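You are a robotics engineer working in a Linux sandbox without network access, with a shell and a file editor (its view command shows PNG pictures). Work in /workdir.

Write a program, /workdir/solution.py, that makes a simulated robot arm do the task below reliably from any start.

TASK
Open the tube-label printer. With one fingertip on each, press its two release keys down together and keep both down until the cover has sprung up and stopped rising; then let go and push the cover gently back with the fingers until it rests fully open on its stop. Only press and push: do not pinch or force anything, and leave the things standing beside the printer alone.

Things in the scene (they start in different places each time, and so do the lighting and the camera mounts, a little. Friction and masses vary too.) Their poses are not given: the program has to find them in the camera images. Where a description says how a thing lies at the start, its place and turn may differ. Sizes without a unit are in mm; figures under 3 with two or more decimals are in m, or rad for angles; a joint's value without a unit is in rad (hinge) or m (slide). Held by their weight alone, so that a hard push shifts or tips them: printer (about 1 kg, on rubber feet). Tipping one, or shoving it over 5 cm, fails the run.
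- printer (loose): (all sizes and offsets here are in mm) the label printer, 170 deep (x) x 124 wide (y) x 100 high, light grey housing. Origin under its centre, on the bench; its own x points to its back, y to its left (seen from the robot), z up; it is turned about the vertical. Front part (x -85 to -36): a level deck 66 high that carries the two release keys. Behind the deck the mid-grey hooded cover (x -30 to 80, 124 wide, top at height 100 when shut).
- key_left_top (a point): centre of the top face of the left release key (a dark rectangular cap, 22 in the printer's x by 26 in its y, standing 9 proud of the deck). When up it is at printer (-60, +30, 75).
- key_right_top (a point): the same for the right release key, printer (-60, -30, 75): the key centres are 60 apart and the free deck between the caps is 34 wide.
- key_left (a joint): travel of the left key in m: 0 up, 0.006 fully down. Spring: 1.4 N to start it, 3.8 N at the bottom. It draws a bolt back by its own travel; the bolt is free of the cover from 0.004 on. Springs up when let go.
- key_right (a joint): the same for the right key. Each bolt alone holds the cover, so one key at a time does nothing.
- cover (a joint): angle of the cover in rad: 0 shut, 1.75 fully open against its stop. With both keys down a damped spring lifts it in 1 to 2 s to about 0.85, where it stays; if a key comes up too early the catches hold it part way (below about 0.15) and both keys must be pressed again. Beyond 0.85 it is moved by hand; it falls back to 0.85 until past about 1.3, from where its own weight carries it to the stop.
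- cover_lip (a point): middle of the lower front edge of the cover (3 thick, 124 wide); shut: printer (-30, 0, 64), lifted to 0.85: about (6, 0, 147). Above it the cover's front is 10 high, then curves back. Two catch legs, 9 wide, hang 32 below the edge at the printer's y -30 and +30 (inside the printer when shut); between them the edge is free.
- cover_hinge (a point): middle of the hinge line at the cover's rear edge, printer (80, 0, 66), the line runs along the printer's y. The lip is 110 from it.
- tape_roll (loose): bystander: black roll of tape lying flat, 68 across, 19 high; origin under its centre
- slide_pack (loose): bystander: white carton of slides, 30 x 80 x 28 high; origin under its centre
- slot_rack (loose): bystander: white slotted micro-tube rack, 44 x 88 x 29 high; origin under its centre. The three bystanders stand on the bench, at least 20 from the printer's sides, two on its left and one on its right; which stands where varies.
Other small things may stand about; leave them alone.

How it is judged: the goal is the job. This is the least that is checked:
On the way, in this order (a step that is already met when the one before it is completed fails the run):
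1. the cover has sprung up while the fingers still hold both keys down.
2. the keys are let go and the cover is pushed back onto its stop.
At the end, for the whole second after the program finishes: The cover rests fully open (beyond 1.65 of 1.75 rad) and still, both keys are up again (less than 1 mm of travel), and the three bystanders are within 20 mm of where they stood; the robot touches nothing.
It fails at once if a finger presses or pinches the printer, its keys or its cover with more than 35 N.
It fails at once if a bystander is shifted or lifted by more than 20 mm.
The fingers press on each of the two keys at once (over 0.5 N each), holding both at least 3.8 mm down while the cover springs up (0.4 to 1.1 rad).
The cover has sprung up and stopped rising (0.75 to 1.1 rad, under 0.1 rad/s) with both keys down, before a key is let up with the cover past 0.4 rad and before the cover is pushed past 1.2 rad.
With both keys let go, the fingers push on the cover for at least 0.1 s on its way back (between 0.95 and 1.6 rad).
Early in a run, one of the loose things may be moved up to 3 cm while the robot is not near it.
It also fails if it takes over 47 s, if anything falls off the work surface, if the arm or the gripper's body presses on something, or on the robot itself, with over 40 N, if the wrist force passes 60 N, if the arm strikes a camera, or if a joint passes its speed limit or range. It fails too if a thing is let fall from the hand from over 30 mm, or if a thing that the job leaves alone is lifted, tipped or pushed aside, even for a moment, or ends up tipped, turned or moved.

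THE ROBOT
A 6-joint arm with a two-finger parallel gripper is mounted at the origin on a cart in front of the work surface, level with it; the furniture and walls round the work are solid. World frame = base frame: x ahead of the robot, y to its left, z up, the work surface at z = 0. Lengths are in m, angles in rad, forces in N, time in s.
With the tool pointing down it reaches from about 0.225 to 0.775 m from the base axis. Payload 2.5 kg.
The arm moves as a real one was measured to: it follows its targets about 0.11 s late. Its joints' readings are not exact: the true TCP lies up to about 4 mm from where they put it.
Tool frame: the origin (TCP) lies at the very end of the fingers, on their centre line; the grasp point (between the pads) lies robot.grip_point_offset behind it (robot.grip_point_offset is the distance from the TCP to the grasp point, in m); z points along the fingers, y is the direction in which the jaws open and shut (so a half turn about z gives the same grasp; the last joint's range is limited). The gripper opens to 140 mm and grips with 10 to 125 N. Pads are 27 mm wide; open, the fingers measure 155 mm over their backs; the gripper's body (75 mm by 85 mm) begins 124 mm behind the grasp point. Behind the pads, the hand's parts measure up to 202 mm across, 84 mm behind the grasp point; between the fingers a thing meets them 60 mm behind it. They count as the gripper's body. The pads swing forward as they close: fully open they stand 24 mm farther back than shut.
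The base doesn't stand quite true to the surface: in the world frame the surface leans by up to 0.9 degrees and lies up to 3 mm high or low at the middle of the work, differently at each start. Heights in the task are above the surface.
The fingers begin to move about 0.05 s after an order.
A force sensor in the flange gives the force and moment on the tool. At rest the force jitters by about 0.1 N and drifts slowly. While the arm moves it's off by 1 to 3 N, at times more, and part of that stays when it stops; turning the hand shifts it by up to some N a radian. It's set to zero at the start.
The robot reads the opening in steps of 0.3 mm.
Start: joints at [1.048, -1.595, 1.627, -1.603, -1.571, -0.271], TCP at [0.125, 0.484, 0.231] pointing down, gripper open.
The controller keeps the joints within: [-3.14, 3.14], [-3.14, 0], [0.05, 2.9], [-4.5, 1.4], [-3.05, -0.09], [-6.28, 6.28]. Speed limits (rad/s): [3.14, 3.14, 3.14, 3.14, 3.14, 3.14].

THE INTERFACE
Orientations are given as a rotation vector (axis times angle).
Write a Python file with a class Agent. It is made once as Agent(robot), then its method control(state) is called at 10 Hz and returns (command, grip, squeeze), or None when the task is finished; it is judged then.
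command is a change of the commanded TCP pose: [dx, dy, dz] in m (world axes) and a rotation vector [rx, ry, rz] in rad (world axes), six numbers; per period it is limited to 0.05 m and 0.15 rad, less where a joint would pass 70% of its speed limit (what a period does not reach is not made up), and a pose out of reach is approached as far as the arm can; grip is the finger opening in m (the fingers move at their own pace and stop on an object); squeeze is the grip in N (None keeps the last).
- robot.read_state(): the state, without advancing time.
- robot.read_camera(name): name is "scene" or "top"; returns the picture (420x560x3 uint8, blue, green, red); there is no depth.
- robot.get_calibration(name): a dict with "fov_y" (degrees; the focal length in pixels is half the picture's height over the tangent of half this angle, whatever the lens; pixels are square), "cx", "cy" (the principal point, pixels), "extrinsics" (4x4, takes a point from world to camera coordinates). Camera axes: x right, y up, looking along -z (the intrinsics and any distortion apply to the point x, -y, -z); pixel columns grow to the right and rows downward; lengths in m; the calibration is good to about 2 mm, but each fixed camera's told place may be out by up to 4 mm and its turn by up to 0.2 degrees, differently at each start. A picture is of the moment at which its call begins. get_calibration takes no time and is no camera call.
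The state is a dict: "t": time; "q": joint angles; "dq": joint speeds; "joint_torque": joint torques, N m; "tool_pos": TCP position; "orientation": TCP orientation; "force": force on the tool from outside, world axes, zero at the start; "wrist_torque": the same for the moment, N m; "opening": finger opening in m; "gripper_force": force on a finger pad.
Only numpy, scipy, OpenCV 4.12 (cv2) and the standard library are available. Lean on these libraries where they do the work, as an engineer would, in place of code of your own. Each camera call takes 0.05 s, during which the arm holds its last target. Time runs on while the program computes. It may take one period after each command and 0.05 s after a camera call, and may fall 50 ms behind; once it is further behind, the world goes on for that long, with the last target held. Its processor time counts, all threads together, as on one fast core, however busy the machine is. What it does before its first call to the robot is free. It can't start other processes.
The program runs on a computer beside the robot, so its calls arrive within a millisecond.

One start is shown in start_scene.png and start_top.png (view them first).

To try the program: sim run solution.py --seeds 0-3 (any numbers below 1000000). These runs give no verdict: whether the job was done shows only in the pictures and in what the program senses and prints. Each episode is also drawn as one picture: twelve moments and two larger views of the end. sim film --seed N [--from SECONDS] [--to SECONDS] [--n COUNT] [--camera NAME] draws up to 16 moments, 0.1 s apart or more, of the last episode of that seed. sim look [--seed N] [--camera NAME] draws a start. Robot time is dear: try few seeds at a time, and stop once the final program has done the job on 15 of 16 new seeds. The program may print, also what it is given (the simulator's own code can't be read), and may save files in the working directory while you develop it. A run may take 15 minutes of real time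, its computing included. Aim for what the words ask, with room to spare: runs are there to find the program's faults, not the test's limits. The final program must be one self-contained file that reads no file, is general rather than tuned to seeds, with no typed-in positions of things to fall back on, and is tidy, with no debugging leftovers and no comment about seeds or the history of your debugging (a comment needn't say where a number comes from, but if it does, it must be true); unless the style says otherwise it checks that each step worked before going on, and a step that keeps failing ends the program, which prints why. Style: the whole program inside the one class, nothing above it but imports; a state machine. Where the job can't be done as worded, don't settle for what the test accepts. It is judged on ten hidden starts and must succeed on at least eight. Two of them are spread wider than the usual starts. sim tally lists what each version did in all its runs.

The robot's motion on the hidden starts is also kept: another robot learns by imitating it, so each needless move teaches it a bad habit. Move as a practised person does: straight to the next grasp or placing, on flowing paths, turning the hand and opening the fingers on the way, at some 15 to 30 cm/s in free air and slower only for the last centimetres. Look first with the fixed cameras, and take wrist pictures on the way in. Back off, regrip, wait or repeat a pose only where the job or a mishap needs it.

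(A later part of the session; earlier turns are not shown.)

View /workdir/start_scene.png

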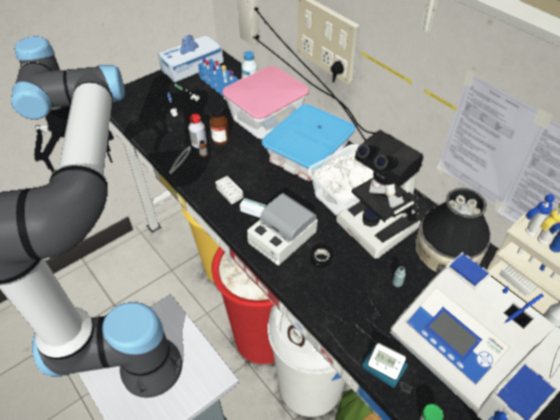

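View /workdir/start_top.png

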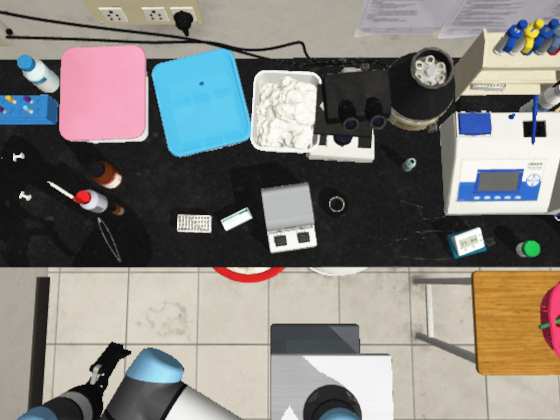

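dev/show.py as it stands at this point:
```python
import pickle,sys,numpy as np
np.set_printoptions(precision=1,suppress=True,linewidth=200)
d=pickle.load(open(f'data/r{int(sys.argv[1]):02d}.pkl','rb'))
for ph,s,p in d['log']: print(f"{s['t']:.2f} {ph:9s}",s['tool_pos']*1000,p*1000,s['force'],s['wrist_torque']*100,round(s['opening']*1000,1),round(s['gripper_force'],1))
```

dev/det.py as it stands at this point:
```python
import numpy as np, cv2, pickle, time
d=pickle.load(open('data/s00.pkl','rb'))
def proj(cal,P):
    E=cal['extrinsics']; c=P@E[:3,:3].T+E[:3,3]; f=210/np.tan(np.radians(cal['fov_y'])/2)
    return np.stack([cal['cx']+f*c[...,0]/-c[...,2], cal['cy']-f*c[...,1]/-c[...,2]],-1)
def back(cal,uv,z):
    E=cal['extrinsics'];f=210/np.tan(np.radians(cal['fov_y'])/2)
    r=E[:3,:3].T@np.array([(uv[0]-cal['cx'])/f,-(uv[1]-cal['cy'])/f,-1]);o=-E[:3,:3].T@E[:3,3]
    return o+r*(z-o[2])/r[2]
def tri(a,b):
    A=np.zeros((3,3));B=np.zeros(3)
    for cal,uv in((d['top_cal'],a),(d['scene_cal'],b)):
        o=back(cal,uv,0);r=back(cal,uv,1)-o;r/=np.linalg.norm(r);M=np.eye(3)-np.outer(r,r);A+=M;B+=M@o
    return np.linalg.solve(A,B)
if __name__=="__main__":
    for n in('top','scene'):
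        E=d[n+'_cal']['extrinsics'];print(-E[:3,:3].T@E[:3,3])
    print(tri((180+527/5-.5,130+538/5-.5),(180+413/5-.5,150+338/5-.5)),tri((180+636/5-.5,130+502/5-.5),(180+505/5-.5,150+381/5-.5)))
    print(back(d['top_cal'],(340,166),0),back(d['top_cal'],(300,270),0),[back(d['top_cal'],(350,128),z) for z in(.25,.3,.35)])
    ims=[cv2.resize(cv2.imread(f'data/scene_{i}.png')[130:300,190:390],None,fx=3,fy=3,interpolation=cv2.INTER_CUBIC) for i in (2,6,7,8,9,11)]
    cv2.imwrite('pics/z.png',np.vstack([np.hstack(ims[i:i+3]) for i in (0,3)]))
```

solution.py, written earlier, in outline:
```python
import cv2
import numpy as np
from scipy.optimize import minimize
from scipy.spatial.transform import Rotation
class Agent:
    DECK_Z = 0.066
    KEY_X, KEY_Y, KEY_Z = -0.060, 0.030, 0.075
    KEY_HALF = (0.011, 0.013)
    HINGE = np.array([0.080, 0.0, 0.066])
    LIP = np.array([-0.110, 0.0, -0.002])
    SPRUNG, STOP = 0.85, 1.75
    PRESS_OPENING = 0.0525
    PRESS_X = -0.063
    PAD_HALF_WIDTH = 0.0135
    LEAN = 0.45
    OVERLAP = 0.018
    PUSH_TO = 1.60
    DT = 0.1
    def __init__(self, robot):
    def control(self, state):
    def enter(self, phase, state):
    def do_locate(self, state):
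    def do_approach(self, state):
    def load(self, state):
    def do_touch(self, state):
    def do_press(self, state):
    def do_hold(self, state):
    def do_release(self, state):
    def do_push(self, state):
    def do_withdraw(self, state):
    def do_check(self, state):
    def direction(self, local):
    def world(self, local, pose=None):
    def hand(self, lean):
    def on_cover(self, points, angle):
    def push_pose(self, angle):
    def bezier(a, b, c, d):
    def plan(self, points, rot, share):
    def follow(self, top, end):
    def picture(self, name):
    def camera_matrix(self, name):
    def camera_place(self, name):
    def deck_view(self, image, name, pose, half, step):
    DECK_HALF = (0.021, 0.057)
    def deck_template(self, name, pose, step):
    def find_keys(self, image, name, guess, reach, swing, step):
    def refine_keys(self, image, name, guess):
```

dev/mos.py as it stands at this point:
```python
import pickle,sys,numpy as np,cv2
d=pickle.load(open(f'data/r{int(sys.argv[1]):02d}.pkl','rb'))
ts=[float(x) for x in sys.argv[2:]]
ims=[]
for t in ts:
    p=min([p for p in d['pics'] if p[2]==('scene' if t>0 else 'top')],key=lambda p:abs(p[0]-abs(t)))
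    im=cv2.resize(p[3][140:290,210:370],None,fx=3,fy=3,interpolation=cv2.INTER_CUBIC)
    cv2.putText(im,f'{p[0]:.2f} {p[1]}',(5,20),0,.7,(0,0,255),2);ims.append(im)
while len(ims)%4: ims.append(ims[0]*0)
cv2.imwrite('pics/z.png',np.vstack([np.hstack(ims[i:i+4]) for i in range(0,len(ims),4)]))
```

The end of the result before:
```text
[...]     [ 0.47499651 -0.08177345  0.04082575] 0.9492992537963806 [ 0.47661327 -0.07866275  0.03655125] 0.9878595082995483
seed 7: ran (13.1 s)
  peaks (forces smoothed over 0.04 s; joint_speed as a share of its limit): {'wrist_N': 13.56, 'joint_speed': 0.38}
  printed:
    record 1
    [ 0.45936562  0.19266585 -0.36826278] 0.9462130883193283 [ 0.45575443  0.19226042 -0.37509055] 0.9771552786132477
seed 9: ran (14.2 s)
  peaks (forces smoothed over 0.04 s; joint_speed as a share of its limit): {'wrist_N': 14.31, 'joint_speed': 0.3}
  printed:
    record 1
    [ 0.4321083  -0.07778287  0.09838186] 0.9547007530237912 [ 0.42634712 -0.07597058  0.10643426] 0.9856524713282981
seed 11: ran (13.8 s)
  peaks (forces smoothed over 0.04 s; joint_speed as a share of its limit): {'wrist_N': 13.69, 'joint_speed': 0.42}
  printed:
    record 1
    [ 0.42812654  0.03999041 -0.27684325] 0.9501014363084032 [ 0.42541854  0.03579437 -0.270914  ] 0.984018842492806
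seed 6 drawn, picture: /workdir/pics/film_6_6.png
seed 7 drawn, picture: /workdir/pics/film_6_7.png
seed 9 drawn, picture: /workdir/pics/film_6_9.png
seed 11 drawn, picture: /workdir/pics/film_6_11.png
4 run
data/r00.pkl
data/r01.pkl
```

```bash
cd /workdir; sed -i "s|s.id=len.*|s.id=int(abs(s.cal['top']['extrinsics'][0,3])*1e7)%9000+100|" dev/rec_tail.py
python3 -c "
import pickle;print(pickle.load(open('data/r01.pkl','rb'))['pose'])"; python3 dev/show.py 1 | grep -v approach | cut -c1-130 | head -50
cat solution.py dev/rec_tail.py > dev/rec.py
```

```text
[ 0.4301879  -0.07717877  0.10106599]
0.00 locate    [124.6 484.2 231.2] [127.4 479.  231.2] [0. 0. 0.] [ 0.1 -0.4 -0.3] 140.0 0.0
4.20 touch     [427.2 -77.5  85.5] [427.2 -77.5  83. ] [-2.3 -1.  -1.1] [ 2.3 -2.6  4.9] 52.5 0.0
4.30 touch     [427.2 -77.5  84.7] [427.2 -77.5  81. ] [-2.5 -1.2  0.2] [ 2.4 -2.2  4.2] 52.5 0.0
4.40 touch     [427.2 -77.5  83. ] [427.2 -77.5  79. ] [-2.8 -0.8 -0.3] [ 2.7 -1.   4.2] 52.5 0.0
4.50 touch     [427.2 -77.5  81. ] [427.2 -77.5  77. ] [-2.8 -1.3 -0.2] [ 2.6 -1.8  4.6] 52.5 0.0
4.60 touch     [427.2 -77.5  79. ] [427.2 -77.5  75. ] [-2.2 -1.5  0.1] [ 2.6 -1.4  5.1] 52.5 0.0
4.70 touch     [427.2 -77.5  77. ] [427.2 -77.5  73. ] [-1.9 -2.5 -0.3] [ 3.7 -1.4  7.1] 52.5 0.0
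4.80 touch     [427.2 -77.5  75. ] [427.2 -77.5  71. ] [-2.1 -1.9  0.1] [ 2.6 -1.3  5.8] 52.5 0.0
4.90 touch     [427.2 -77.5  73. ] [427.2 -77.5  69. ] [-1.7 -1.3  0.2] [ 3.3 -0.3  4.5] 52.5 0.0
5.00 touch     [427.2 -77.5  71.2] [427.2 -77.5  68. ] [-3.8 -1.1  4.3] [27.3 65.3  5.1] 52.5 2.3
5.10 press     [427.2 -77.5  69.4] [427.2 -77.5  67.5] [-4.  -0.6  5. ] [24.8 72.3  4.4] 52.5 2.6
5.30 press     [427.2 -77.5  68.1] [427.2 -77.5  67.3] [-5.1 -0.7  5.8] [33.3 95.   3.6] 52.5 3.0
5.40 press     [427.2 -77.5  67.8] [427.2 -77.5  67. ] [-4.8 -0.8  5.8] [33.3 98.2  3.9] 52.5 3.2
5.50 press     [427.2 -77.5  67.5] [427.2 -77.5  66.8] [-5.2 -0.9  6.1] [ 33.8 103.2   5.6] 52.5 3.3
5.60 press     [427.2 -77.5  67.3] [427.2 -77.5  66.5] [-5.3 -0.6  6.5] [ 35.  105.    3.9] 52.5 3.4
5.70 press     [427.2 -77.5  67. ] [427.2 -77.5  66.3] [-5.2 -0.5  6.6] [ 36.9 110.9   4.1] 52.5 3.5
5.80 press     [427.2 -77.5  66.8] [427.2 -77.5  66. ] [-5.1 -0.7  6.8] [ 37.2 112.8   4.8] 52.5 3.6
5.90 press     [427.2 -77.6  66.6] [427.2 -77.5  66. ] [-6.4  0.   9.2] [ 51.9 149.4   4. ] 52.5 5.0
6.00 hold      [427.2 -77.6  66.5] [427.2 -77.5  66. ] [-8.1  0.1 12.4] [ 68.9 193.1   5. ] 52.5 6.4
6.20 hold      [427.2 -77.6  66.5] [427.2 -77.5  66. ] [-8.   0.3 12.3] [ 71.9 199.4   4.6] 52.5 6.5
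6.40 hold      [427.2 -77.6  66.5] [427.2 -77.5  66. ] [-7.8  0.4 12.3] [ 71.3 198.4   3.8] 52.5 6.5
6.60 hold      [427.2 -77.6  66.5] [427.2 -77.5  66. ] [-8.   0.1 12.4] [ 71.6 198.6   3.6] 52.5 6.5
6.80 hold      [427.2 -77.6  66.5] [427.2 -77.5  66. ] [-8.   0.4 12.4] [ 71.7 198.3   4.3] 52.5 6.5
7.00 hold      [427.2 -77.6  66.5] [427.2 -77.5  66. ] [-8.   0.2 12.3] [ 70.2 199.4   4.3] 52.5 6.5
7.20 hold      [427.2 -77.6  66.5] [427.2 -77.5  66. ] [-7.9  0.  12.5] [ 71.7 198.4   4.5] 52.5 6.5
7.40 hold      [427.2 -77.6  66.5] [427.2 -77.5  66. ] [-8.   0.4 12.3] [ 71.4 197.8   3. ] 52.5 6.5
7.60 hold      [427.2 -77.6  66.5] [427.2 -77.5  66. ] [-7.9  0.1 12.4] [ 71.3 198.2   3.8] 52.5 6.5
7.80 hold      [427.2 -77.6  66.5] [427.2 -77.5  66. ] [-8.   0.5 12.2] [ 71.5 198.2   5.3] 52.5 6.5
8.00 hold      [427.2 -77.6  66.5] [427.2 -77.5  66. ] [-7.9  0.2 12.5] [ 72.5 198.6   4.4] 52.5 6.5
8.20 hold      [427.2 -77.6  66.5] [427.3 -77.5  72. ] [-8.   0.3 12.1] [ 71.  198.7   5.2] 52.5 6.5
8.40 release   [427.2 -77.5  67.5] [428.8 -77.3  83.9] [-4.5 -0.6  4.4] [27.  86.3  3.9] 52.5 3.1
8.50 release   [427.6 -77.4  73.3] [435.3 -76.7  97.2] [-2.9 -1.7 -1. ] [-3.4  3.8  5. ] 52.5 0.0
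8.60 release   [430.2 -77.1  84.1] [448.3 -75.3 104.3] [-2.2 -1.  -0.4] [0.4 2.  4.1] 42.7 0.0
8.70 release   [437.3 -76.4  95.6] [461.7 -74.  107.8] [-3.1 -0.8  0. ] [-2.6 27.6  5.3] 17.6 0.0
8.80 release   [448.9 -75.3 102.9] [472.  -72.9 111.2] [-3.5 -1.   0.5] [-3.9 50.4  5.8] 0.0 0.0
8.90 release   [461.  -74.  107.1] [479.1 -72.2 114.6] [-1.4 -1.3 -1.1] [-5.3 71.6  4.8] 0.0 0.0
9.00 release   [470.9 -73.1 110.8] [483.5 -71.8 117.3] [-2.9 -1.4 -1.4] [-7.9 81.   5.4] 0.0 0.0
9.10 release   [478.2 -72.3 114.2] [483.7 -71.7 117.4] [-3.4 -1.8 -1. ] [-7.2 84.1  6.3] 0.0 0.0
9.20 push      [482.4 -71.9 116.7] [487.9 -71.3 121.8] [-2.2 -1.7  0. ] [-5.5 76.5  5.1] 0.0 0.0
9.30 push      [484.2 -71.7 118.1] [492.2 -70.9 125.9] [-2.9 -1.8 -1.4] [-7.3 89.   5.1] 0.0 0.0
9.40 push      [487.9 -71.3 121.8] [496.7 -70.4 129.8] [-2.5 -1.6 -1.3] [-8.6 82.6  4.9] 0.0 0.0
9.50 push      [492.1 -70.9 125.8] [501.5 -69.9 133.4] [-2.8 -2.7 -1.6] [-9.  93.3  5.5] 0.0 0.2
9.70 push      [497.5 -70.3 130.3] [506.4 -69.4 136.8] [-3.2 -2.3 -1.1] [-14.6  98.6   3.9] 0.0 0.1
9.80 push      [501.6 -69.9 133.3] [511.6 -68.9 139.8] [-2.5 -2.4 -0.6] [-6.8 93.3  5.8] 0.0 0.1
9.90 push      [506.4 -69.5 136.6] [516.9 -68.4 142.6] [-1.8 -2.1 -0.3] [-7.8 92.   4.9] 0.0 0.1
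10.00 push      [511.5 -68.9 139.7] [522.3 -67.8 145.1] [-2.8 -1.2 -1.6] [-9.1 89.7  4.9] 0.0 0.1
10.10 push      [516.8 -68.4 142.5] [527.8 -67.3 147.3] [-3.1 -2.2 -0.8] [-9.2 89.1  6. ] 0.0 0.1
10.20 push      [522.2 -67.9 145. ] [533.5 -66.7 149.2] [-2.6 -1.7 -0.5] [-7.5 89.3  5.4] 0.0 0.1
10.40 push      [528.8 -67.2 147.6] [539.3 -66.1 150.8] [-2.7 -1.9 -1.5] [-9.6 92.4  5.1] 0.0 0.0
10.50 push      [533.6 -66.7 149.2] [545.1 -65.5 152.1] [-3.3 -1.5 -1.4] [-9.1 86.9  5.3] 0.0 0.1
```

```bash
cd /workdir; sim run dev/rec.py --seeds 2,6,7 | grep -v drawn; cat > dev/mos2.py <<'E'
import pickle,sys,glob,numpy as np,cv2
sys.path[:0]=['.','dev']
from det import proj
rows=[]
for f in sorted(glob.glob('data/r*.pkl'))[1:]:
    d=pickle.load(open(f,'rb'));row=[]
    for ph,n,i in(('approach','scene',-3),('hold','scene',-1),('hold','top',-1),('check','scene',-1),('check','top',-1)):
        p=[p for p in d['pics'] if p[1]==ph and p[2]==n][i]
        u,v=proj(d['cal'][n],np.r_[d['pose'][:2]+[.07,0],.1]).astype(int)
        im=cv2.resize(p[3][v-50:v+50,u-50:u+50],None,fx=4,fy=4,interpolation=cv2.INTER_CUBIC)
        cv2.putText(im,f'{f[5:]} z{p[4]["tool_pos"][2]:.3f}',(5,20),0,.6,(0,0,255),2);row.append(im)
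    rows.append(np.hstack(row))
cv2.imwrite('pics/z.png',np.vstack(rows))
E
python3 dev/mos2.py
```

View /workdir/pics/z.png

```text
seed 2: ran (14.4 s)
  peaks (forces smoothed over 0.04 s; joint_speed as a share of its limit): {'wrist_N': 13.08, 'joint_speed': 0.44}
  printed:
    record 2059
    [ 0.48054349 -0.0017785  -0.28165036] 0.963048514339138 [ 4.74135462e-01 -3.57649171e-04 -2.83362844e-01] 0.9821723139367436
seed 6: ran (14.3 s)
  peaks (forces smoothed over 0.04 s; joint_speed as a share of its limit): {'wrist_N': 12.39, 'joint_speed': 0.37}
  printed:
    record 8654
    [ 0.47499651 -0.08177345  0.04082575] 0.9492992537963806 [ 0.47661327 -0.07866275  0.03655125] 0.9878595082995483
seed 7: ran (13.21 s, 0.11 s of it while the program computed)
  peaks (forces smoothed over 0.04 s; joint_speed as a share of its limit): {'wrist_N': 13.56, 'joint_speed': 0.38}
  printed:
    record 8080
    [ 0.45936562  0.19266585 -0.36826278] 0.9462130883193283 [ 0.45575443  0.19226042 -0.37509055] 0.9771552786132477
3 run
```

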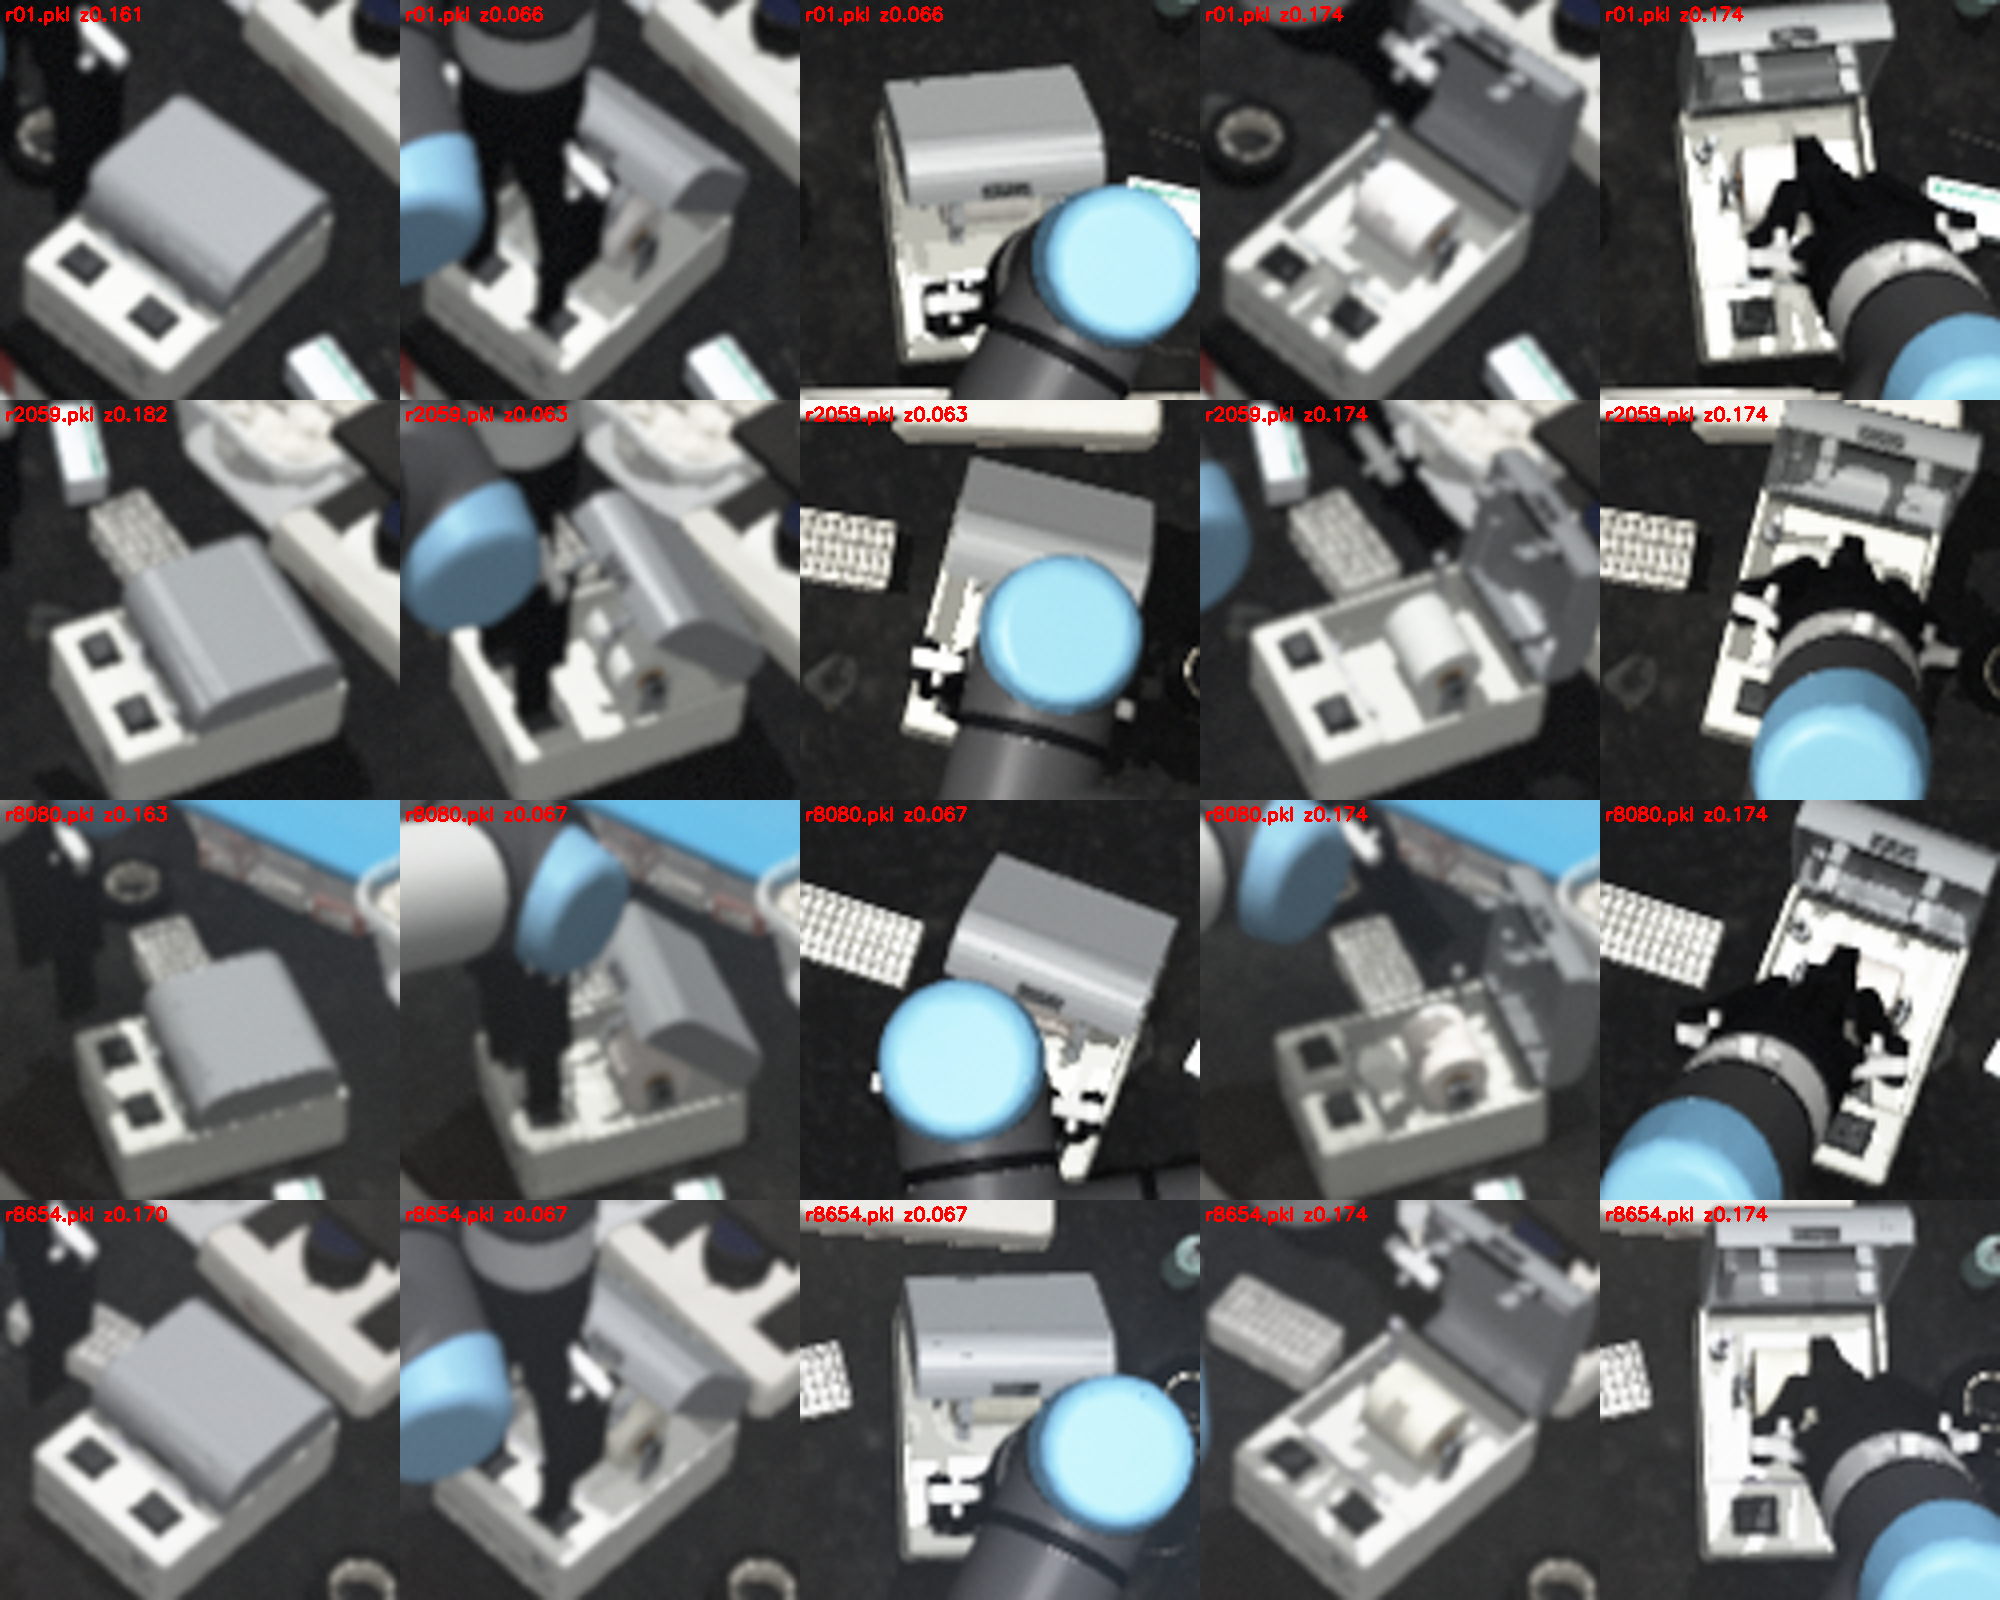

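```bash
cd /workdir; cat > dev/cov.py <<'E'
import pickle,sys,glob,numpy as np,cv2
sys.path[:0]=['.','dev']
from det import proj
from solution import Agent
from scipy.ndimage import map_coordinates
np.set_printoptions(precision=3,suppress=True,linewidth=200)
PROF=np.array([[0,0],[-110,-2],[-110,8],[-103,22],[-90,31],[-76,34],[-16,34],[-6,29],[0,18]])/1000
def edges():
    P=PROF;segs=[]
    for y in(-.062,.062):
        for a,b in zip(P,np.roll(P,-1,0)): segs.append(([a[0],y,a[1]],[b[0],y,b[1]]))
    for i in (1,): segs.append(([P[i,0],-.062,P[i,1]],[P[i,0],.062,P[i,1]]))
    return np.array(segs)
def load(f):
    d=pickle.load(open(f,'rb'))
    class R:
        def get_calibration(s,n): return d['cal'][n]
        def read_state(s): return d['log'][0][1]
    a=Agent(R());poses={}
    for n in('top','scene'):
        im=[p for p in d['pics'] if p[2]==n][0][3]
        im=cv2.cvtColor(im,6).astype(np.float32)
        p,_=a.find_keys(im,n,d['pose'],.03,.1,.002);poses[n]=a.refine_keys(im,n,p)[0]
    return d,a,poses
if __name__=='__main__':
  rows=[]
  for f in sorted(glob.glob('data/r*.pkl'))[1:4]:
    d,a,poses=load(f);row=[]
    for ph,n,i,th in(('approach','scene',0,0),('hold','scene',-1,.85),('hold','top',-1,.85),('check','top',-1,1.75)):
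        p=[p for p in d['pics'] if p[1]==ph and p[2]==n][i]
        u,v=proj(d['cal'][n],np.r_[d['pose'][:2]+[.09,0],.1]).astype(int)
        im=cv2.resize(p[3][v-42:v+42,u-42:u+42],None,fx=6,fy=6,interpolation=cv2.INTER_CUBIC)
        for s in edges():
            q=((proj(d['cal'][n],a.world(a.on_cover(s,th),poses[n]))-[u-42,v-42]+.5)*6).astype(int)
            cv2.line(im,tuple(map(int,q[0])),tuple(map(int,q[1])),(0,0,255),1)
        row.append(im)
    rows.append(np.hstack(row))
  cv2.imwrite('pics/z.png',np.vstack(rows))
E
python3 dev/cov.py
```

View /workdir/pics/z.png

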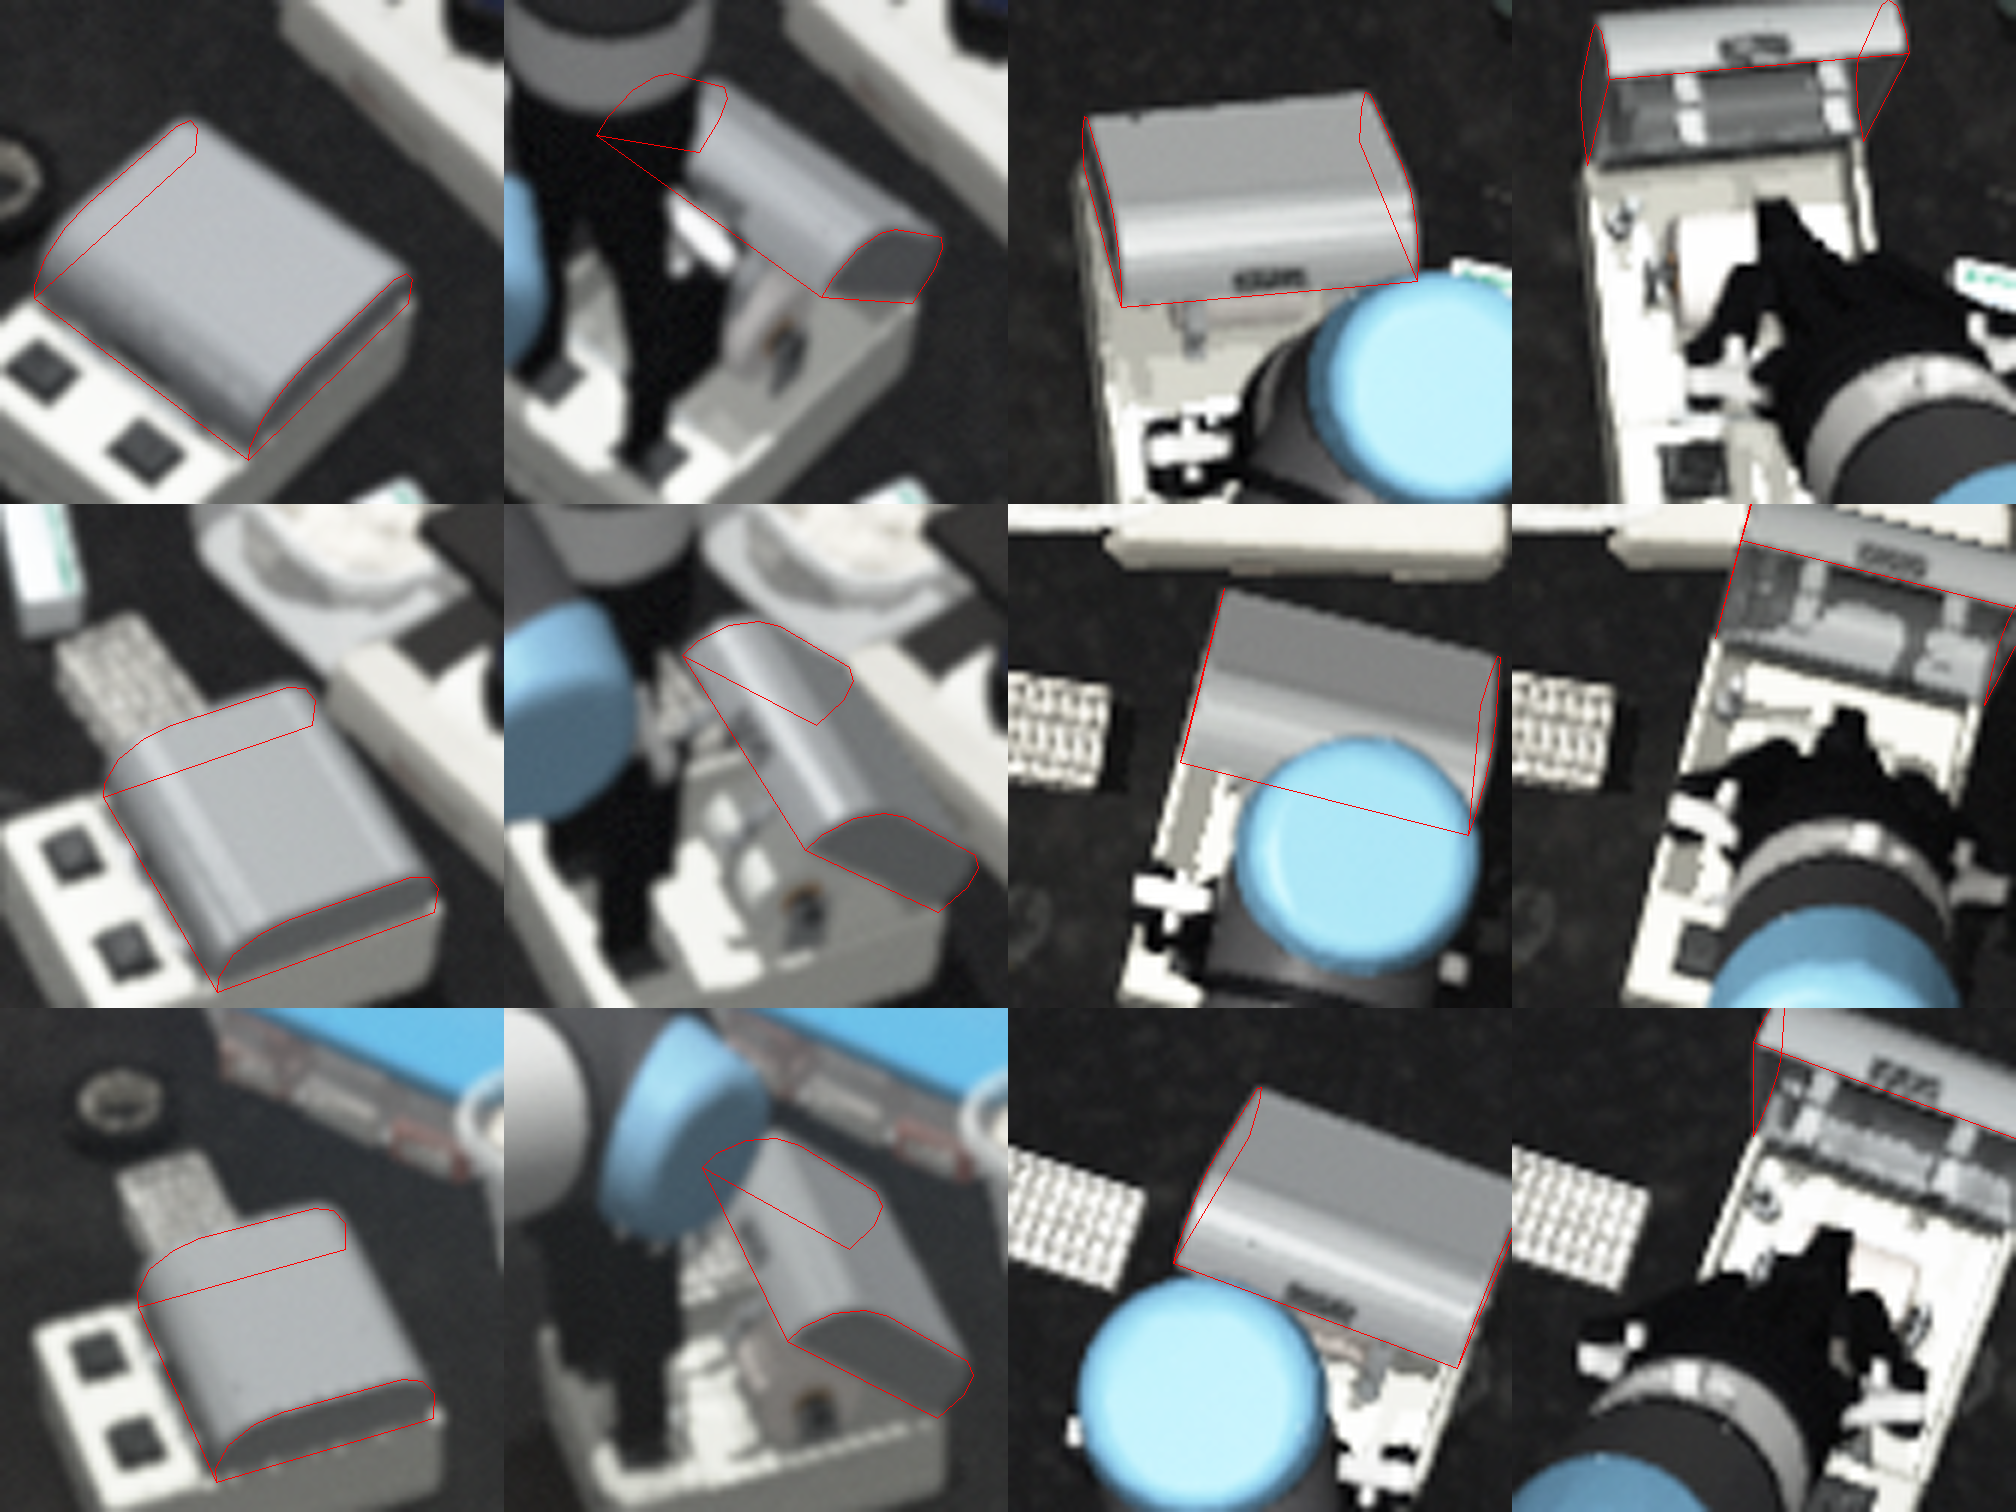

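```bash
cd /workdir; cat > dev/cov2.py <<'E'
import sys;sys.path[:0]=['.','dev']
from cov import *
import time
ANG=np.arange(0,1.86,.02)
def model(a,n,pose):
    P=PROF;segs=[]
    for y in(-.062,.062):
        for p,q in zip(P,np.roll(P,-1,0)): segs.append(([p[0],y,p[1]],[q[0],y,q[1]]))
    for i in (1,7): segs.append(([P[i,0],-.062,P[i,1]],[P[i,0],.062,P[i,1]]))
    pts=[]
    for p,q in np.array(segs):
        pts+= [np.stack([L[:-1],L[1:]],1) for L in [np.linspace(p,q,int(np.linalg.norm(q-p)/.004)+2)]]
    pts=np.concatenate(pts)
    uv=np.array([proj(a.cal[n],a.world(a.on_cover(pts.reshape(-1,3),t),pose)).reshape(-1,2,2) for t in ANG])
    return uv.mean(2).astype(np.float32),uv[:,:,1]-uv[:,:,0]
def score(im,m):
    mid,t=m
    g=cv2.GaussianBlur(cv2.cvtColor(im,6).astype(np.float32),(0,0),.7)
    gx,gy=[cv2.remap(cv2.Sobel(g,cv2.CV_32F,*k,scale=1/8),mid,None,cv2.INTER_LINEAR) for k in((1,0),(0,1))]
    L=np.linalg.norm(t,axis=2)+1e-9
    ac=np.abs(gx*t[...,1]-gy*t[...,0])/L; al=np.abs(gx*t[...,0]+gy*t[...,1])/L
    return ((ac-al)/(np.hypot(gx,gy)+8)*L).sum(1)/L.sum(1)
for f in sorted(glob.glob('data/r*.pkl'))[1:]:
    d,a,poses=load(f);M={n:model(a,n,poses[n]) for n in poses};print(f)
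    P=d['pics'];prev=None
    for s,t in zip(P[::2],P[1::2]):
        A,B=score(s[3],M['scene']),score(t[3],M['top']);C=A+B;i=C.argmax()
        far=np.abs(ANG-ANG[i])>.2
        j=np.clip(i,1,len(C)-2);sub=ANG[j]+.01*(C[j-1]-C[j+1])/(C[j-1]-2*C[j]+C[j+1])
        out=f"{s[0]:.1f} {s[1]:8s} scene {ANG[A.argmax()]:.2f} {A.max():.2f}/{A[far].max():.2f} top {ANG[B.argmax()]:.2f} {B.max():.2f}/{B[far].max():.2f} both {ANG[i]:.2f} {sub:.3f} {C[i]:.2f}/{C[far].max():.2f}"
        if s[1]=='approach':
            im=cv2.cvtColor(s[3],6).astype(np.float32)
            v=a.deck_view(cv2.cvtColor(P[0][3],6).astype(np.float32),'scene',poses['scene'],a.DECK_HALF,.002)
            lo,hi=np.percentile(v,[10,70])
            out+=f" z{s[4]['tool_pos'][2]:.3f}"
            for I in(im,np.minimum(im,lo+.3*(hi-lo))):
                p,_=a.find_keys(I,'scene',poses['scene'],.04,.3,.002);p,sc=a.refine_keys(I,'scene',p)
                out+=f" {(p-poses['scene'])*1000} {sc:.2f}"
            if s[4]['tool_pos'][2]>.22: continue
        print(out)
E
python3 dev/cov2.py
```

```text
data/r01.pkl
Traceback (most recent call last):
  File "/workdir/dev/cov2.py", line 37, in <module>
    p,_=a.find_keys(I,'scene',poses['scene'],.04,.3,.002);p,sc=a.refine_keys(I,'scene',p)
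        ~~~~~~~~~~~^^^^^^^^^^^^^^^^^^^^^^^^^^^^^^^^^^^^^^
  File "/workdir/solution.py", line 193, in find_keys
    match = cv2.matchTemplate(view, template, cv2.TM_CCOEFF_NORMED)
cv2.error: OpenCV(4.12.0) /io/opencv/modules/imgproc/src/templmatch.cpp:1168: error: (-215:Assertion failed) (depth == CV_8U || depth == CV_32F) && type == _templ.type() && _img.dims() <= 2 in function 'matchTemplate'
```

```bash
cd /workdir; sed -i 's/lo+.3\*(hi-lo)/float(lo+.3*(hi-lo))/' dev/cov2.py; python3 dev/cov2.py
```

```text
data/r01.pkl
2.3 approach scene 0.04 0.48/0.39 top 0.28 0.62/0.62 both 0.06 0.063 1.07/1.02 z0.210 [0.035 0.064 1.351] 0.99 [-0.385 -0.193 -1.878] 0.86
2.7 approach scene 0.04 0.49/0.40 top 0.28 0.62/0.62 both 0.06 0.065 1.06/1.02 z0.192 [0.035 0.064 1.351] 0.99 [-0.29  -0.151 -2.011] 0.86
3.1 approach scene 0.04 0.49/0.38 top 0.28 0.45/0.45 both 0.06 0.061 0.89/0.83 z0.161 [ 0.046 -0.042  1.489] 0.98 [-0.332 -0.169 -0.537] 0.86
3.5 approach scene 0.04 0.37/0.24 top 0.28 0.41/0.41 both 0.06 0.055 0.75/0.64 z0.121 [-0.507  0.231  3.43 ] 0.95 [-1.018  0.017  1.307] 0.86
3.9 approach scene 0.04 0.34/0.24 top 0.28 0.42/0.42 both 0.06 0.067 0.71/0.66 z0.093 [-0.981  1.24  17.053] 0.78 [-1.722  1.904 40.938] 0.69
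5.1 press    scene 0.10 0.35/0.19 top 0.30 0.40/0.39 both 0.12 0.111 0.71/0.58
6.0 hold     scene 0.70 0.35/0.26 top 0.78 0.44/0.36 both 0.72 0.724 0.76/0.56
6.2 hold     scene 0.72 0.33/0.26 top 0.88 0.48/0.45 both 0.74 0.731 0.76/0.69
6.4 hold     scene 0.94 0.26/0.24 top 0.96 0.50/0.35 both 0.94 0.946 0.76/0.56
6.6 hold     scene 0.98 0.23/0.22 top 1.00 0.50/0.36 both 0.98 0.988 0.73/0.52
6.8 hold     scene 0.98 0.23/0.22 top 1.00 0.50/0.36 both 0.98 0.988 0.73/0.52
7.0 hold     scene 0.98 0.23/0.22 top 1.00 0.50/0.36 both 0.98 0.989 0.73/0.52
7.2 hold     scene 0.98 0.23/0.22 top 1.00 0.50/0.36 both 0.98 0.989 0.73/0.52
7.4 hold     scene 0.98 0.23/0.21 top 1.00 0.50/0.36 both 0.98 0.988 0.73/0.52
7.6 hold     scene 0.98 0.23/0.22 top 1.00 0.50/0.36 both 0.98 0.988 0.73/0.52
7.8 hold     scene 0.98 0.23/0.22 top 1.00 0.50/0.36 both 0.98 0.990 0.73/0.52
8.0 hold     scene 0.88 0.23/0.22 top 1.00 0.50/0.36 both 0.98 0.988 0.73/0.52
8.2 hold     scene 0.98 0.23/0.22 top 1.00 0.50/0.36 both 0.98 0.989 0.73/0.52
9.5 push     scene 1.04 0.27/0.24 top 1.06 0.50/0.33 both 1.04 1.048 0.76/0.55
10.2 push     scene 1.22 0.19/0.14 top 1.26 0.36/0.32 both 1.24 1.239 0.52/0.42
10.9 push     scene 1.58 0.26/0.22 top 1.64 0.30/0.22 both 1.62 1.620 0.52/0.34
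11.3 withdraw scene 1.74 0.22/0.17 top 1.76 0.31/0.16 both 1.76 1.760 0.52/0.30
11.7 withdraw scene 0.00 0.22/0.22 top 1.76 0.35/0.20 both 1.76 1.762 0.53/0.42
12.1 withdraw scene 0.00 0.23/0.23 top 1.76 0.35/0.27 both 1.76 1.765 0.53/0.50
12.4 check    scene 0.00 0.21/0.21 top 1.76 0.35/0.27 both 1.76 1.764 0.52/0.47
12.6 check    scene 0.00 0.21/0.21 top 1.76 0.35/0.27 both 1.76 1.765 0.52/0.48
12.8 check    scene 0.00 0.21/0.21 top 1.76 0.35/0.27 both 1.76 1.765 0.52/0.48
data/r2059.pkl
1.9 approach scene 0.02 0.38/0.23 top 0.06 0.72/0.67 both 0.02 0.017 1.10/0.88 z0.218 [-0.037 -0.028  0.238] 0.98 [-0.244 -0.405  4.303] 0.87
2.3 approach scene 0.02 0.38/0.23 top 0.06 0.72/0.67 both 0.02 0.017 1.10/0.88 z0.205 [-0.037 -0.028  0.238] 0.98 [-0.244 -0.405  4.303] 0.88
2.7 approach scene 0.02 0.38/0.23 top 0.08 0.65/0.63 both 0.02 0.020 1.02/0.84 z0.182 [-0.037 -0.033  0.988] 0.98 [-0.244 -0.405  4.303] 0.87
3.1 approach scene 0.02 0.38/0.23 top 0.08 0.57/0.53 both 0.02 0.018 0.95/0.75 z0.145 [ -0.842   0.394 -29.005] 0.77 [ -1.299  -0.557 -23.408] 0.86
3.5 approach scene 0.02 0.33/0.23 top 0.16 0.46/0.43 both 0.02 0.029 0.78/0.63 z0.107 [   9.512   -6.163 -277.848] 0.61 [   9.033   -6.095 -289.337] 0.67
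4.9 press    scene 0.02 0.33/0.23 top 0.06 0.52/0.48 both 0.02 0.018 0.84/0.65
6.4 hold     scene 0.82 0.26/0.20 top 0.72 0.51/0.49 both 0.80 0.810 0.77/0.63
6.6 hold     scene 0.88 0.29/0.22 top 0.90 0.51/0.46 both 0.90 0.891 0.80/0.65
6.8 hold     scene 0.86 0.30/0.20 top 1.02 0.52/0.46 both 0.98 0.988 0.80/0.64
7.0 hold     scene 0.88 0.30/0.20 top 1.02 0.52/0.46 both 0.98 0.988 0.80/0.64
7.2 hold     scene 0.88 0.30/0.21 top 1.02 0.52/0.46 both 0.98 0.989 0.80/0.64
7.4 hold     scene 0.88 0.30/0.20 top 1.02 0.52/0.46 both 0.98 0.988 0.80/0.64
7.6 hold     scene 0.88 0.30/0.20 top 1.02 0.52/0.46 both 0.98 0.989 0.79/0.64
7.8 hold     scene 0.88 0.30/0.21 top 1.02 0.52/0.46 both 0.98 0.989 0.80/0.64
8.0 hold     scene 0.88 0.30/0.20 top 1.02 0.52/0.46 both 0.98 0.987 0.80/0.64
8.2 hold     scene 0.88 0.30/0.20 top 1.02 0.52/0.46 both 0.98 0.989 0.80/0.64
8.4 hold     scene 0.88 0.30/0.20 top 1.02 0.52/0.46 both 0.98 0.988 0.80/0.64
8.6 hold     scene 0.88 0.30/0.20 top 1.02 0.52/0.46 both 1.00 0.990 0.80/0.64
10.0 push     scene 0.94 0.38/0.25 top 1.10 0.56/0.49 both 0.96 0.953 0.86/0.74
10.7 push     scene 1.28 0.31/0.13 top 1.30 0.43/0.40 both 1.28 1.287 0.72/0.49
11.4 push     scene 1.64 0.22/0.11 top 1.72 0.30/0.19 both 1.70 1.693 0.44/0.27
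11.8 withdraw scene 1.74 0.20/0.15 top 1.76 0.37/0.22 both 1.76 1.753 0.55/0.34
12.2 withdraw scene 1.74 0.23/0.19 top 1.76 0.43/0.36 both 1.76 1.753 0.65/0.51
12.6 withdraw scene 1.74 0.26/0.20 top 1.76 0.43/0.38 both 1.76 1.753 0.68/0.55
12.8 check    scene 1.74 0.26/0.19 top 1.76 0.43/0.37 both 1.76 1.753 0.68/0.55
13.0 check    scene 1.74 0.26/0.19 top 1.76 0.43/0.38 both 1.76 1.753 0.68/0.55
data/r8080.pkl
1.5 approach scene 0.04 0.37/0.22 top 0.08 0.71/0.68 both 0.04 0.039 1.08/0.90 z0.219 [0. 0. 0.] 0.98 [-0.152 -0.11   4.499] 0.85
1.9 approach scene 0.04 0.36/0.22 top 0.08 0.71/0.68 both 0.04 0.039 1.07/0.90 z0.200 [0. 0. 0.] 0.98 [-0.242 -0.296  3.353] 0.85
2.3 approach scene 0.04 0.36/0.21 top 0.28 0.62/0.62 both 0.04 0.037 0.99/0.84 z0.163 [-0.238  0.552 17.588] 0.84 [-0.596  1.17  26.36 ] 0.90
2.7 approach scene 0.02 0.34/0.21 top 0.08 0.48/0.47 both 0.04 0.032 0.82/0.68 z0.119 [ 0.663  1.33  -3.652] 0.70 [  0.829   0.967 -16.397] 0.75
3.1 approach scene 0.04 0.32/0.17 top 0.14 0.49/0.46 both 0.04 0.045 0.80/0.62 z0.091 [ 0.392  0.229 17.626] 0.51 [0.547 0.036 1.945] 0.54
4.2 press    scene 0.06 0.32/0.18 top 0.30 0.50/0.50 both 0.08 0.072 0.81/0.68
5.1 hold     scene 0.60 0.33/0.21 top 0.72 0.58/0.49 both 0.68 0.680 0.84/0.70
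5.3 hold     scene 0.70 0.32/0.17 top 0.80 0.59/0.53 both 0.72 0.711 0.88/0.67
5.5 hold     scene 0.78 0.33/0.22 top 0.90 0.59/0.48 both 0.80 0.790 0.90/0.62
5.7 hold     scene 0.86 0.34/0.25 top 0.98 0.57/0.52 both 0.86 0.854 0.89/0.72
5.9 hold     scene 0.86 0.34/0.25 top 0.98 0.57/0.52 both 0.86 0.855 0.89/0.72
6.1 hold     scene 0.86 0.34/0.25 top 0.98 0.57/0.52 both 0.86 0.855 0.89/0.72
6.3 hold     scene 0.86 0.34/0.25 top 0.98 0.57/0.52 both 0.86 0.855 0.89/0.72
6.5 hold     scene 0.86 0.34/0.26 top 0.98 0.57/0.52 both 0.86 0.855 0.89/0.72
6.7 hold     scene 0.86 0.34/0.25 top 0.98 0.57/0.52 both 0.86 0.856 0.89/0.72
6.9 hold     scene 0.86 0.34/0.25 top 0.98 0.57/0.52 both 0.86 0.855 0.89/0.72
7.1 hold     scene 0.86 0.34/0.25 top 0.98 0.57/0.52 both 0.86 0.855 0.89/0.72
7.3 hold     scene 0.86 0.34/0.25 top 0.98 0.57/0.52 both 0.86 0.855 0.89/0.72
8.7 push     scene 0.94 0.40/0.24 top 1.08 0.56/0.48 both 0.96 0.952 0.88/0.70
9.4 push     scene 1.24 0.32/0.11 top 1.28 0.43/0.41 both 1.28 1.274 0.70/0.46
10.1 push     scene 1.64 0.22/0.10 top 1.68 0.44/0.26 both 1.68 1.674 0.62/0.31
10.5 withdraw scene 1.76 0.19/0.12 top 1.76 0.39/0.31 both 1.76 1.754 0.58/0.40
10.9 withdraw scene 1.76 0.23/0.15 top 0.64 0.43/0.43 both 1.76 1.754 0.63/0.51
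11.3 withdraw scene 1.76 0.23/0.12 top 0.10 0.46/0.46 both 1.76 1.754 0.62/0.49
11.5 check    scene 1.76 0.23/0.12 top 0.20 0.48/0.48 both 1.76 1.754 0.62/0.50
11.7 check    scene 1.76 0.23/0.12 top 0.18 0.49/0.49 both 1.76 1.754 0.62/0.49
data/r8654.pkl
2.3 approach scene 0.02 0.38/0.27 top 0.28 0.62/0.62 both 0.06 0.055 0.98/0.88 z0.212 [0. 0. 0.] 0.99 [-0.339 -0.048 -1.514] 0.88
2.7 approach scene 0.02 0.38/0.26 top 0.12 0.62/0.62 both 0.06 0.055 0.97/0.88 z0.197 [0. 0. 0.] 0.99 [-0.279 -0.186 -1.372] 0.88
3.1 approach scene 0.02 0.38/0.27 top 0.24 0.49/0.49 both 0.06 0.054 0.83/0.76 z0.170 [-0.026 -0.013  1.126] 0.99 [-0.383 -0.138  0.05 ] 0.87
3.5 approach scene 0.02 0.34/0.27 top 0.14 0.37/0.36 both 0.06 0.054 0.68/0.52 z0.132 [-0.017  0.026 -4.277] 0.93 [-0.535 -0.469 -1.411] 0.82
3.9 approach scene 0.04 0.29/0.18 top 0.14 0.39/0.37 both 0.06 0.063 0.64/0.53 z0.098 [-0.977  1.143 15.699] 0.77 [-1.149  2.289 28.38 ] 0.71
5.0 press    scene 0.06 0.31/0.17 top 0.18 0.38/0.36 both 0.08 0.076 0.66/0.52
6.3 hold     scene 0.72 0.19/0.15 top 0.96 0.44/0.31 both 0.90 0.902 0.56/0.45
6.5 hold     scene 0.86 0.15/0.12 top 1.00 0.48/0.32 both 0.98 0.980 0.60/0.38
6.7 hold     scene 0.86 0.16/0.13 top 1.00 0.48/0.32 both 1.00 1.000 0.62/0.40
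6.9 hold     scene 0.86 0.16/0.13 top 1.00 0.48/0.32 both 1.00 1.000 0.62/0.40
7.1 hold     scene 0.86 0.16/0.13 top 1.00 0.48/0.32 both 1.00 1.001 0.63/0.40
7.3 hold     scene 0.86 0.15/0.13 top 1.00 0.48/0.33 both 1.00 1.000 0.63/0.41
7.5 hold     scene 0.86 0.16/0.13 top 1.00 0.48/0.32 both 1.00 1.001 0.62/0.40
7.7 hold     scene 0.86 0.16/0.13 top 1.00 0.48/0.32 both 1.00 1.001 0.63/0.40
7.9 hold     scene 0.86 0.16/0.13 top 1.00 0.48/0.32 both 1.00 1.000 0.62/0.40
8.1 hold     scene 0.86 0.16/0.13 top 1.00 0.48/0.32 both 1.00 1.000 0.62/0.40
8.3 hold     scene 0.86 0.16/0.13 top 1.00 0.48/0.32 both 1.00 1.000 0.62/0.40
8.5 hold     scene 0.86 0.16/0.13 top 1.00 0.48/0.32 both 1.00 1.000 0.62/0.41
9.5 push     scene 1.00 0.22/0.14 top 1.00 0.48/0.33 both 1.00 1.006 0.70/0.46
10.2 push     scene 1.04 0.24/0.23 top 1.22 0.45/0.39 both 1.20 1.199 0.60/0.52
10.9 push     scene 0.00 0.21/0.21 top 1.42 0.43/0.23 both 1.40 1.407 0.53/0.40
11.6 withdraw scene 0.00 0.19/0.19 top 1.76 0.27/0.16 both 1.78 1.773 0.42/0.35
12.0 withdraw scene 0.00 0.22/0.22 top 1.76 0.33/0.23 both 1.76 1.769 0.50/0.41
12.4 withdraw scene 0.00 0.26/0.16 top 1.76 0.33/0.33 both 0.00 0.040 0.54/0.49
12.7 check    scene 0.00 0.26/0.18 top 1.76 0.33/0.33 both 0.00 0.042 0.56/0.51
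12.9 check    scene 0.00 0.26/0.19 top 1.76 0.33/0.33 both 0.00 0.043 0.55/0.52
```

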